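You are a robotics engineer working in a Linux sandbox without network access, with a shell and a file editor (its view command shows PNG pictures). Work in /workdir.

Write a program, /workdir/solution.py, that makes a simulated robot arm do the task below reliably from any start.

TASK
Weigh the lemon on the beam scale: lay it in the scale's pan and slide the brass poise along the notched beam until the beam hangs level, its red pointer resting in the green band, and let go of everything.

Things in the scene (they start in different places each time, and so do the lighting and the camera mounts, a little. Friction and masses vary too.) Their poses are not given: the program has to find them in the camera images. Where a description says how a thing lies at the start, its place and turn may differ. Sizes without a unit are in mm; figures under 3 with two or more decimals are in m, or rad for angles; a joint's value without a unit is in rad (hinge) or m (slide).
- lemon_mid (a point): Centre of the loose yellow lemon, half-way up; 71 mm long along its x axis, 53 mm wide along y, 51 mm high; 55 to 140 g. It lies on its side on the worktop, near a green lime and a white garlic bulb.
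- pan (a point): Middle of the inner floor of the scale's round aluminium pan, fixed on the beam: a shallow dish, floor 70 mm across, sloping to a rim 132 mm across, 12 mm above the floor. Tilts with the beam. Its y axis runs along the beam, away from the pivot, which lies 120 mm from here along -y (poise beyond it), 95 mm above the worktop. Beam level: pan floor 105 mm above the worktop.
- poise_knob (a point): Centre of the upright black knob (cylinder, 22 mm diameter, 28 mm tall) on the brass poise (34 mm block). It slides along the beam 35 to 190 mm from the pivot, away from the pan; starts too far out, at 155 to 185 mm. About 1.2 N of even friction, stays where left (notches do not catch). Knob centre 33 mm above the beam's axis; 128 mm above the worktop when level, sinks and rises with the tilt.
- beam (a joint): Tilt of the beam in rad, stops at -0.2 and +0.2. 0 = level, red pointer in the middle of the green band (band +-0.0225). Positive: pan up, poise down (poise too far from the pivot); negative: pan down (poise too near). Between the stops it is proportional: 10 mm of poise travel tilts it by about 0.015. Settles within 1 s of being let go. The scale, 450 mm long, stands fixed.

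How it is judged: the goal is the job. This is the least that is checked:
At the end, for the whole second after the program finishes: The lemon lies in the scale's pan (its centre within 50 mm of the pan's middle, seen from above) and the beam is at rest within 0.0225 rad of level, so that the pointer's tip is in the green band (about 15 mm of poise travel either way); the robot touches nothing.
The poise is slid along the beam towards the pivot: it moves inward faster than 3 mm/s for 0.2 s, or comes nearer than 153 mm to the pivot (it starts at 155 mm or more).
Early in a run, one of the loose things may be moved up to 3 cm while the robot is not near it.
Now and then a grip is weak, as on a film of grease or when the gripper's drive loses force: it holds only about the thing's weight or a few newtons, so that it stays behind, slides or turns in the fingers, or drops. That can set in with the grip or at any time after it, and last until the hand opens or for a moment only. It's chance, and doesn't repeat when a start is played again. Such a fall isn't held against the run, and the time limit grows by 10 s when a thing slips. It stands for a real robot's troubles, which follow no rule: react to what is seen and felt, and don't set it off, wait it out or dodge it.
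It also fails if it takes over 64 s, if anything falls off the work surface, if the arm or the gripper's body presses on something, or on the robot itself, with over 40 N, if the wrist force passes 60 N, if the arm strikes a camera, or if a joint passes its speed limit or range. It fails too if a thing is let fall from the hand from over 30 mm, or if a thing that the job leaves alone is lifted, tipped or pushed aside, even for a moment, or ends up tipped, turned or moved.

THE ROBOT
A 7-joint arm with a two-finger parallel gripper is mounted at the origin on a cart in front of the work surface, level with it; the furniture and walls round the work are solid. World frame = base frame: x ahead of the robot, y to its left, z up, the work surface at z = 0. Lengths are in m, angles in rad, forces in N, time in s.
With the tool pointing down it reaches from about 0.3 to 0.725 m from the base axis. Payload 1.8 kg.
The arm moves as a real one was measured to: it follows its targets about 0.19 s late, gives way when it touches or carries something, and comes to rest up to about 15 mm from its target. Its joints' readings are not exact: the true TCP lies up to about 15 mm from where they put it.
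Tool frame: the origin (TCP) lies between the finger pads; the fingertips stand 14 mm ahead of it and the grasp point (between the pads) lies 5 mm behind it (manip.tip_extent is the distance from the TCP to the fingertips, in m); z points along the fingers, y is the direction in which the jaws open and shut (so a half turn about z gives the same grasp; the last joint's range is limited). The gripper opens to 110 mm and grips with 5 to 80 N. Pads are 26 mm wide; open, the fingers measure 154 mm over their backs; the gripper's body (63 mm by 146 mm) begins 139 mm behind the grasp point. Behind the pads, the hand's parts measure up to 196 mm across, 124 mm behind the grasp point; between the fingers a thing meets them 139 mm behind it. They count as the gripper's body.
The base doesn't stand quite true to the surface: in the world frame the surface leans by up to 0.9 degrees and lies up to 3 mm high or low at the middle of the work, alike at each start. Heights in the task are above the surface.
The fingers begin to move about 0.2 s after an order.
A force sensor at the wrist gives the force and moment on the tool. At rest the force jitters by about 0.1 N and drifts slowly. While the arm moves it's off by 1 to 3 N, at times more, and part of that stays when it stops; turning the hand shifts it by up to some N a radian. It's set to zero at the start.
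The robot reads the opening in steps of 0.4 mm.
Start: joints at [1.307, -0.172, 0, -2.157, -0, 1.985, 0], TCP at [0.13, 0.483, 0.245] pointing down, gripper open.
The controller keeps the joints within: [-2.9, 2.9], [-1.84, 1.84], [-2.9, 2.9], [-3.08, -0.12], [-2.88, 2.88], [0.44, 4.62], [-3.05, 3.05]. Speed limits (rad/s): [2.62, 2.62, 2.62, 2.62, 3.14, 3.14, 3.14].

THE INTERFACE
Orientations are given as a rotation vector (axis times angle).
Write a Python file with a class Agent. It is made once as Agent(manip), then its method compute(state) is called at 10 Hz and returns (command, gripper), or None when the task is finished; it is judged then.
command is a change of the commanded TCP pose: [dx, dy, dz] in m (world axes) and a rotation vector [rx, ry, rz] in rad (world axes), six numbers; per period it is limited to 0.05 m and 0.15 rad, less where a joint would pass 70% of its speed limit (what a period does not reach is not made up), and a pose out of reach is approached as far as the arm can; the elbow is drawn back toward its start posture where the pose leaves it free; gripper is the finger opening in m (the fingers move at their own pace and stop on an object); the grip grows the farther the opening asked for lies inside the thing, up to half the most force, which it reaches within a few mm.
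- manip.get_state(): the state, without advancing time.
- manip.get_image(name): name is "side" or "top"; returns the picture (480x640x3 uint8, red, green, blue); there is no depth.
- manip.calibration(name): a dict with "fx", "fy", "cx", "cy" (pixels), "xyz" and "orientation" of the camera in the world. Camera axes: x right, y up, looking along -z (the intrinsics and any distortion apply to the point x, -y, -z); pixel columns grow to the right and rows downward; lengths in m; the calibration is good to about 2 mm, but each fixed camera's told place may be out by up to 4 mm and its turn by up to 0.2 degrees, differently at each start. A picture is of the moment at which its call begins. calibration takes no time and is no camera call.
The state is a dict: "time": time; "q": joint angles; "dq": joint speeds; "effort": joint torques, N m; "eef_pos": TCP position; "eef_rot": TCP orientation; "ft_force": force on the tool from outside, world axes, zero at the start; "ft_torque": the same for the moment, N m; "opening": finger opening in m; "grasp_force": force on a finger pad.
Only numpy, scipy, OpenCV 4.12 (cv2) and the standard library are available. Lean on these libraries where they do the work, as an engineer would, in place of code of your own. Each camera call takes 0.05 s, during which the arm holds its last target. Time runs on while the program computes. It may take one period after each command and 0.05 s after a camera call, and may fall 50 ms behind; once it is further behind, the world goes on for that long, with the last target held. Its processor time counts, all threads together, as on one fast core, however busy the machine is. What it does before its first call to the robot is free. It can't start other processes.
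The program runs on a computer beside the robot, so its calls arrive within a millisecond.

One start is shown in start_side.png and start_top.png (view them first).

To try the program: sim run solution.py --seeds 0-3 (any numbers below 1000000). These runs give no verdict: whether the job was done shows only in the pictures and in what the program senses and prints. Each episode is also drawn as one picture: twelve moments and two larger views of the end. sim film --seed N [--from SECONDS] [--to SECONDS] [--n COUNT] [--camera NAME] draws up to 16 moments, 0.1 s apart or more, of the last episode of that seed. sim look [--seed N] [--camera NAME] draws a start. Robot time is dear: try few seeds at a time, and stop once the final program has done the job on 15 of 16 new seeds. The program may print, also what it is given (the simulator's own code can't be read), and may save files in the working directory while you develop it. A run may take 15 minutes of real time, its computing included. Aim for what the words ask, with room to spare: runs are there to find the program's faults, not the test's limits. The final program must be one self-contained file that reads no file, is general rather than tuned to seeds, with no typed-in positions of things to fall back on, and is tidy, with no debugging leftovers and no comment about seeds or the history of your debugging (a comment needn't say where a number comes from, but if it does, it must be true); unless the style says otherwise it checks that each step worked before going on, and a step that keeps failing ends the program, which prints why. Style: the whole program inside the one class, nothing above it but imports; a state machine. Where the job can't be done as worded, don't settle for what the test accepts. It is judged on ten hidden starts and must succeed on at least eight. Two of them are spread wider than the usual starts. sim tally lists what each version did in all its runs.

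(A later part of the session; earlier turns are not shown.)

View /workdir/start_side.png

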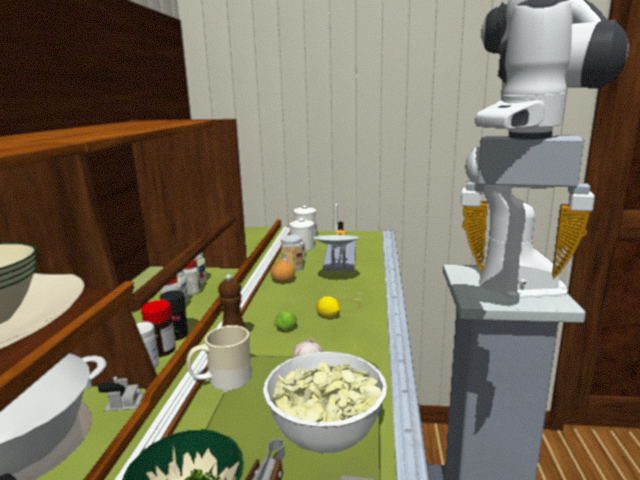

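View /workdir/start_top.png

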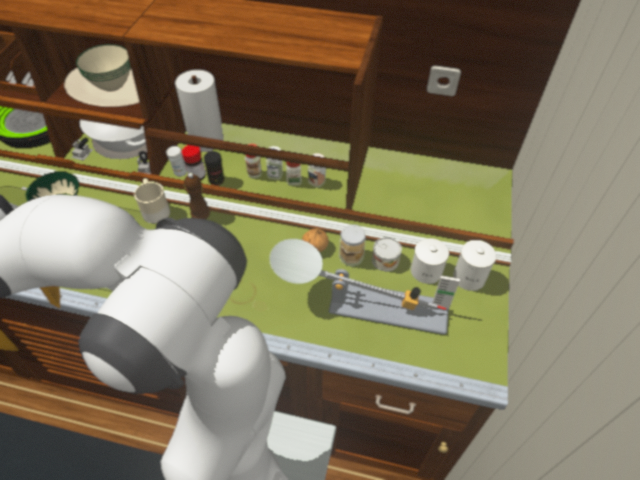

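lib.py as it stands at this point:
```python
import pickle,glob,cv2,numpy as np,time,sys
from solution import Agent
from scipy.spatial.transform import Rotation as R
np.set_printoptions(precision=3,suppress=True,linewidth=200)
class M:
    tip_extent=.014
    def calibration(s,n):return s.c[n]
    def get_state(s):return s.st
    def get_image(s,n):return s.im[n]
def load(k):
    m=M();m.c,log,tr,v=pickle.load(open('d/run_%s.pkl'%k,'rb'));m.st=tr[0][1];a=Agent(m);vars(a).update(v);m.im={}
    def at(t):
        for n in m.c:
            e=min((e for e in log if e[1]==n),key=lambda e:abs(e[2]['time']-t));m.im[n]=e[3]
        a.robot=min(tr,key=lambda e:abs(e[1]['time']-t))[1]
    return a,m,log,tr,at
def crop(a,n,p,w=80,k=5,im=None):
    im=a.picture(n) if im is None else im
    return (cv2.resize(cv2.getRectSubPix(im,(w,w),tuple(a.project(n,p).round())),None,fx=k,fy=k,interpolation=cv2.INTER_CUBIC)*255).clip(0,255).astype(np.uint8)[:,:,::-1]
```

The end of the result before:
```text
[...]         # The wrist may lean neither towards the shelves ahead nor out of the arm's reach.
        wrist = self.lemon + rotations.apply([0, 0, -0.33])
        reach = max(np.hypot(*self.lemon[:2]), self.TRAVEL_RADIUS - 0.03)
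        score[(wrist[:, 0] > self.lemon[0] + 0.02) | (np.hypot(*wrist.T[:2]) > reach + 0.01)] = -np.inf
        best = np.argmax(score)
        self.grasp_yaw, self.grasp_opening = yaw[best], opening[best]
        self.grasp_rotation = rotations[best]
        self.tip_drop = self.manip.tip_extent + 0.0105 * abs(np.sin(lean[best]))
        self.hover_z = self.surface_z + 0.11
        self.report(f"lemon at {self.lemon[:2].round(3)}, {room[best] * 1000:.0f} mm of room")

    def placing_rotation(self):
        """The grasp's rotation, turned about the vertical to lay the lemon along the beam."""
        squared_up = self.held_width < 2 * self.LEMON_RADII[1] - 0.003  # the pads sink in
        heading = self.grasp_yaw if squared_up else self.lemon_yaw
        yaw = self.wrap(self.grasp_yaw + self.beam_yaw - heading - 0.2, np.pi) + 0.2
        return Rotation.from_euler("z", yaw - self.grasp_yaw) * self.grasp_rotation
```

```bash
cd /workdir; cat > chk.py <<'E'
from lib import *
import os
from scipy import ndimage as ni
fs=sorted(glob.glob('d/run_*'),key=os.path.getmtime)[-int(sys.argv[1]):];V=[]
for f in fs:
  a,m,log,tr,at=load(f[6:-4])
  dq=np.abs([e[1]['dq'] for e in tr])/[2.62,2.62,2.62,2.62,3.14,3.14,3.14];i,j=np.unravel_index(dq.argmax(),dq.shape)
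  st=tr[-1][1];rot=(R.from_rotvec(st['eef_rot'])*a.pointing_down(a.beam_yaw+np.pi/2).inv()).magnitude()
  G=np.array([e[1]['ft_force'] for e in tr if e[0]=='GRASP' and e[4][2]-a.surface_z>.025])
  print(f[6:-4],'dq %.2f j%d %s t%.1f'%(dq.max(),j+1,tr[i][0],tr[i][1]['time']),'end ordered-is',((a.ordered-st['eef_pos'])*1000).round(),'rot %.3f'%rot,'descent F range',np.ptp(G,axis=0).round(1))
  at([e[2]['time'] for e in log if e[0]=='SURVEY'][-1]);A=m.im['side'][275:375,235:385];at(99);B=m.im['side'][275:375,235:385]
  V.append(cv2.resize(np.hstack([A,B,np.dstack([cv2.cvtColor(A,7),cv2.cvtColor(B,7),cv2.cvtColor(B,7)])])[:,:,::-1],None,fx=2,fy=2))
V+=[V[0]*0]*(len(V)%2)
cv2.imwrite('b.png',np.vstack([np.hstack(V[i:i+2]) for i in range(0,len(V),2)]))
E
python3 chk.py 20; sed -n 345,580p solution.py
```

View /workdir/b.png

```text
2621851 dq 0.55 j7 CARRY t16.7 end ordered-is [-3.  2.  3.] rot 0.010 descent F range [1.8 1.4 2.2]
2603850 dq 0.52 j7 READ t21.5 end ordered-is [-2.  3.  5.] rot 0.016 descent F range [1.2 1.4 1.3]
2868292 dq 0.43 j7 CARRY t17.0 end ordered-is [0. 3. 5.] rot 0.013 descent F range [1.  1.4 1.2]
2778796 dq 0.36 j4 SURVEY t1.1 end ordered-is [-1. -1.  4.] rot 0.011 descent F range [1.1 1.2 1.8]
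2781611 dq 0.38 j4 SURVEY t1.1 end ordered-is [0. 3. 4.] rot 0.017 descent F range [1.4 1.6 1.4]
2603318 dq 0.61 j7 READ t20.1 end ordered-is [-1.  3.  5.] rot 0.017 descent F range [1.2 1.5 1.4]
2878322 dq 0.49 j7 CARRY t15.9 end ordered-is [-0.  4.  5.] rot 0.016 descent F range [1.1 1.8 1.4]
2904617 dq 0.52 j7 READ t20.8 end ordered-is [-4. -4.  5.] rot 0.016 descent F range [1.5 2.1 2.2]
2845818 dq 0.51 j7 CARRY t16.4 end ordered-is [-0.  4.  5.] rot 0.015 descent F range [0.8 1.1 1.6]
2628662 dq 0.48 j7 CARRY t15.2 end ordered-is [-0.  3.  5.] rot 0.015 descent F range [0.8 0.8 1.8]
2812059 dq 0.39 j7 CARRY t17.3 end ordered-is [-1.  5.  5.] rot 0.019 descent F range [1.  1.  1.8]
2623597 dq 0.53 j7 CARRY t24.2 end ordered-is [-2. -1.  5.] rot 0.009 descent F range [1.1 1.4 1.4]
2743941 dq 0.45 j7 CARRY t16.2 end ordered-is [-0.  4.  5.] rot 0.017 descent F range [1.1 1.4 1.2]
            radius, angle, z = first + share * (last - first)
            return np.array([radius * np.cos(angle), radius * np.sin(angle), z])

        self.trim = np.zeros(3)
        length = np.linalg.norm((last - first) * [1, (first[0] + last[0]) / 2, 1])
        return (yield from self.follow(path, rotation, max(0.8, length / speed), until, 0.0))

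    def travel_point(self, point):
        inward = min(1.0, self.TRAVEL_RADIUS / np.hypot(*point[:2]))
        return np.r_[inward * point[:2], self.TRAVEL_Z]

    def rise(self):
        """Straight up out of the clutter, then on to the travelling height."""
        here = self.tcp()
        if here[2] < 0.1:
            yield from self.move(np.r_[here[:2], 0.12], speed=0.2)
        if here[2] < self.TRAVEL_Z - 0.02:
            yield from self.move(self.travel_point(here), speed=0.17)

    def take_up_friction(self):
        """Going down, joint friction leaves the hand nearer the base; order it out by as much."""
        radial = np.r_[self.wanted[:2], 0.0] / np.hypot(*self.wanted[:2])
        self.trim = self.trim + (self.FRICTION_PLAY - self.trim @ radial) * radial

    def descend(self, target, speed, force, until=None):
        """Go down at an even speed; stay where something stops it, and return whether it did."""
        rest = self.robot["ft_force"][2]
        stop = lambda: self.robot["ft_force"][2] - rest > force or bool(until and until())
        stopped = yield from self.move(target, speed=speed, until=stop, eased=False)
        if stopped:
            self.wanted = np.r_[self.wanted[:2], self.robot["eef_pos"][2]]
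            self.history = [self.wanted] * 3
        return stopped

    def wait_for_fingers(self):
        yield from self.hold(0.4)
        for _ in range(15):
            before = self.robot["opening"]
            yield from self.hold(0.1)
            if abs(self.robot["opening"] - before) < 0.0005:
                return

    def holding(self):
        return self.robot["opening"] > self.GRIP_OPENING + 0.005

    # ------------------------------------------------------------------ cameras

    def project(self, name, points):
        camera = self.cameras[name]
        local = (points - camera["xyz"]) @ Rotation.from_rotvec(camera["orientation"]).as_matrix()
        return (local[..., :2] / local[..., 2:] * [-camera["fx"], camera["fy"]]
                + [camera["cx"], camera["cy"]])

    def ray(self, name, pixels):
        camera = self.cameras[name]
        flat = (pixels - np.array([camera["cx"], camera["cy"]])) / [camera["fx"], -camera["fy"]]
        local = np.concatenate([flat, -np.ones_like(flat[..., :1])], axis=-1)
        return Rotation.from_rotvec(camera["orientation"]).apply(local)

    def at_height(self, pixels, z, name="top"):
        """The points at height z that a camera sees at these pixels."""
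        origin, ray = self.cameras[name]["xyz"], self.ray(name, pixels)
        return origin + ray * (z - origin[2]) / ray[..., 2:]

    def triangulate(self, pixels):
        rows, sides = [], []
        for name, pixel in pixels.items():
            ray = self.ray(name, pixel)
            rows.append(np.eye(3) - np.outer(ray, ray) / (ray @ ray))
            sides.append(rows[-1] @ self.cameras[name]["xyz"])
        return np.linalg.lstsq(np.vstack(rows), np.concatenate(sides), rcond=None)[0]

    def balance(self, name):
        """Set the colour gains from the worktop in front of the robot."""
        patch = np.mgrid[0.35:0.6:30j, -0.3:0.2:40j, 0:0:1j].reshape(3, -1).T
        columns, rows = self.project(name, patch).astype(int).T
        colours = self.manip.get_image(name)[rows, columns].astype(float)
        green = colours[colours[:, 2] < 0.7 * colours[:, 1]]
        if len(green) < 100:
            raise self.StepFailed(f"the {name} camera does not show the worktop")
        self.gain[name] = (self.WORKTOP_RGB / np.median(green, axis=0)).astype(np.float32)

    def picture(self, name):
        return self.manip.get_image(name) * self.gain[name]

    @staticmethod
    def hsv(image):
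        return cv2.split(cv2.cvtColor(image, cv2.COLOR_RGB2HSV))

    @staticmethod
    def redness(image):
        red, green, blue = cv2.split(image)
        return red - green - np.abs(green - blue)

    @staticmethod
    def greenness(image):
        red, green, blue = cv2.split(image)
        return green - red - 0.3 * np.abs(green - blue)

    @staticmethod
    def blackness(image):
        red, green, blue = cv2.split(image)
        brightest = np.maximum(np.maximum(red, green), blue)
        return np.maximum(0.7 - 2 * brightest + np.minimum(np.minimum(red, green), blue), 0) ** 2

    def yellow(self, image):
        hue, saturation, _ = self.hsv(image)
        lit = (hue < 68) & (image[..., 0] - image[..., 2] > 0.44)
        shaded = (hue < 58) & (saturation > 0.62)
        mask = ((hue > 43) & (lit | shaded)).astype(np.uint8)
        return cv2.morphologyEx(mask, cv2.MORPH_OPEN, np.ones((3, 3), np.uint8))

    def bare_worktop(self, image):
        hue, saturation, _ = self.hsv(cv2.GaussianBlur(image, (0, 0), 0.7))
        lime = (hue > 73) & (saturation > 0.56)
        return (hue > 53) & (hue < 92) & (saturation > 0.35) & ~lime

    @staticmethod
    def spot(score, near, reach, floor):
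        """Centroid of the strongest spot within `reach` pixels of the pixel(s) `near`."""
        near = np.atleast_2d(near)
        corner = np.maximum(near.min(axis=0) - reach - 12, 0).astype(int)
        end = (near.max(axis=0) + reach + 13).astype(int)
        window = score[corner[1]:end[1], corner[0]:end[0]]
        if window.size == 0:
            return None
        window = cv2.GaussianBlur(window, (0, 0), 0.7)
        allowed = np.zeros(window.shape, np.uint8)
        for pixel in near - corner:
            cv2.circle(allowed, tuple(np.round(pixel).astype(int)), reach, 1, -1)
        _, peak, _, (column, row) = cv2.minMaxLoc(window, allowed)
        if peak < floor:
            return None
        weight = np.maximum(window - 0.45 * peak, 0)
        labels = ndimage.label(weight)[0]
        return np.array(ndimage.center_of_mass(weight, labels, labels[row, column]))[::-1] + corner

    # -------------------------------------------------------------------- hand

    def finger_shift(self, name):
        """How many pixels the fingers are seen away from where the joints put them."""
        zoom, size = 3, 121
        position = self.robot["eef_pos"]
        rotation = Rotation.from_rotvec(self.robot["eef_rot"])
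        centre = self.project(name, position).round()
        camera = self.cameras[name]
        reach = int(0.025 * camera["fx"] / np.linalg.norm(position - camera["xyz"]))

        def silhouette(length):
            drawing = np.zeros((size * zoom, size * zoom), np.uint8)
            for side in (-1, 1):
                corners = [[edge * (0.0105 + 0.04 * back),
                            side * (self.robot["opening"] / 2 + depth),
                            self.manip.tip_extent - back]
                           for edge in (-1, 1) for back in (0, length)
                           for depth in (0, 0.003 + 0.41 * back)]
                pixels = self.project(name, position + rotation.apply(corners))
                pixels = np.round(((pixels - centre + size / 2) * zoom - 0.5) * 16)
                cv2.fillConvexPoly(drawing, cv2.convexHull(pixels.astype(np.int32)), 1, shift=4)
            return drawing

        tips = silhouette(0.055)
        margin = np.ones((10 * zoom + 1, 6 * zoom + 1), np.uint8)
        surround = cv2.dilate(tips, margin, anchor=(3 * zoom, 9 * zoom)) > silhouette(0.081)
        image = self.picture(name)
        hue, saturation, _ = self.hsv(image)
        amber = np.maximum(image[..., 0] - image[..., 1] - 0.02, 0) * ((hue > 29) & (saturation > 0.25))
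        amber = cv2.morphologyEx(amber, cv2.MORPH_CLOSE, np.ones((5, 1), np.uint8))
        amber = cv2.copyMakeBorder(amber, 1, 1, 1, 1, cv2.BORDER_CONSTANT, value=0)
        window = cv2.getRectSubPix(amber, (size + 2 * reach,) * 2, tuple(centre + 1))
        strong = window[window > 0.03]
        if len(strong) < 50:
            return None
        window = np.minimum(window / np.median(strong), 1)
        match = cv2.matchTemplate(cv2.resize(window, None, fx=zoom, fy=zoom),
                                  tips.astype(np.float32) - surround, cv2.TM_CCORR)
        _, best, _, place = cv2.minMaxLoc(match)
        at_limit = min(place) == 0 or max(place) == len(match) - 1
        return None if at_limit or best < 0.22 * tips.sum() else np.array(place) / zoom - reach

    def set_hand_error(self, seen):
        read = self.robot["eef_pos"]
        self.hand_error = Rotation.from_euler("z", -self.azimuth(read)).apply(seen - read)

    def measure_hand_error(self):
        shifts = {name: self.finger_shift(name) for name in self.cameras}
        if any(shift is None for shift in shifts.values()):
            return False
        self.set_hand_error(self.triangulate(
            {name: self.project(name, self.robot["eef_pos"]) + shift
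             for name, shift in shifts.items()}))
        return True

    def correct_hand_sideways(self):
        """Over the lemon the arm blocks the top camera; the side one still gives left and right."""
        shift = self.finger_shift("side")
        if shift is not None:
            camera = self.cameras["side"]
            seen = self.project("side", self.robot["eef_pos"]) + shift
            columns = (seen - self.project("side", self.tcp()))[0]
            right = Rotation.from_rotvec(camera["orientation"]).apply([1, 0, 0])
            metres = columns * np.linalg.norm(self.tcp() - camera["xyz"]) / camera["fx"]
            self.set_hand_error(self.tcp() + metres * right)

    # ------------------------------------------------------------------- scale

    @staticmethod
    def tilted(point, tilt):
        """A point on the beam as (level distance from the pivot, height over it)."""
        out, rise = point
        return out * np.cos(tilt) + rise * np.sin(tilt), rise * np.cos(tilt) - out * np.sin(tilt)

    def beam_point(self, point, tilt):
        out, rise = self.tilted(point, tilt)
        return self.pivot + np.multiply.outer(out, self.along) + np.multiply.outer(rise, self.UP)

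    def find_scale(self):
        """Locate the empty scale, whose beam lies on or near its stop."""
        views = {name: self.picture(name) for name in self.cameras}
        band = self.find_band(views["top"])
        pan = None if band is None else self.find_pan(views["top"], band)
        if pan is None:
            return False
        self.surface_z, self.empty_tilt = 0.0, self.STOP_TILT
        self.set_beam(pan, band)
        path = self.beam_point((np.linspace(0.15, 0.19, 9), self.KNOB_RISE), self.empty_tilt)
        pixels = {name: self.spot(self.blackness(image), self.project(name, path), 6, 0.02)
                  for name, image in views.items()}
        self.empty_tilt = self.measure_tilt()
        if self.empty_tilt is None or any(pixel is None for pixel in pixels.values()):
            return False
        # Both cameras see the knob, so it ties the scale to the frame the hand is seen in.
        knob = self.triangulate(pixels)
        self.poise = self.distance_out(knob, self.empty_tilt)
        self.surface_z = (knob - self.beam_point((self.poise, self.KNOB_RISE), self.empty_tilt))[2]
        self.set_beam(pan, band)
```

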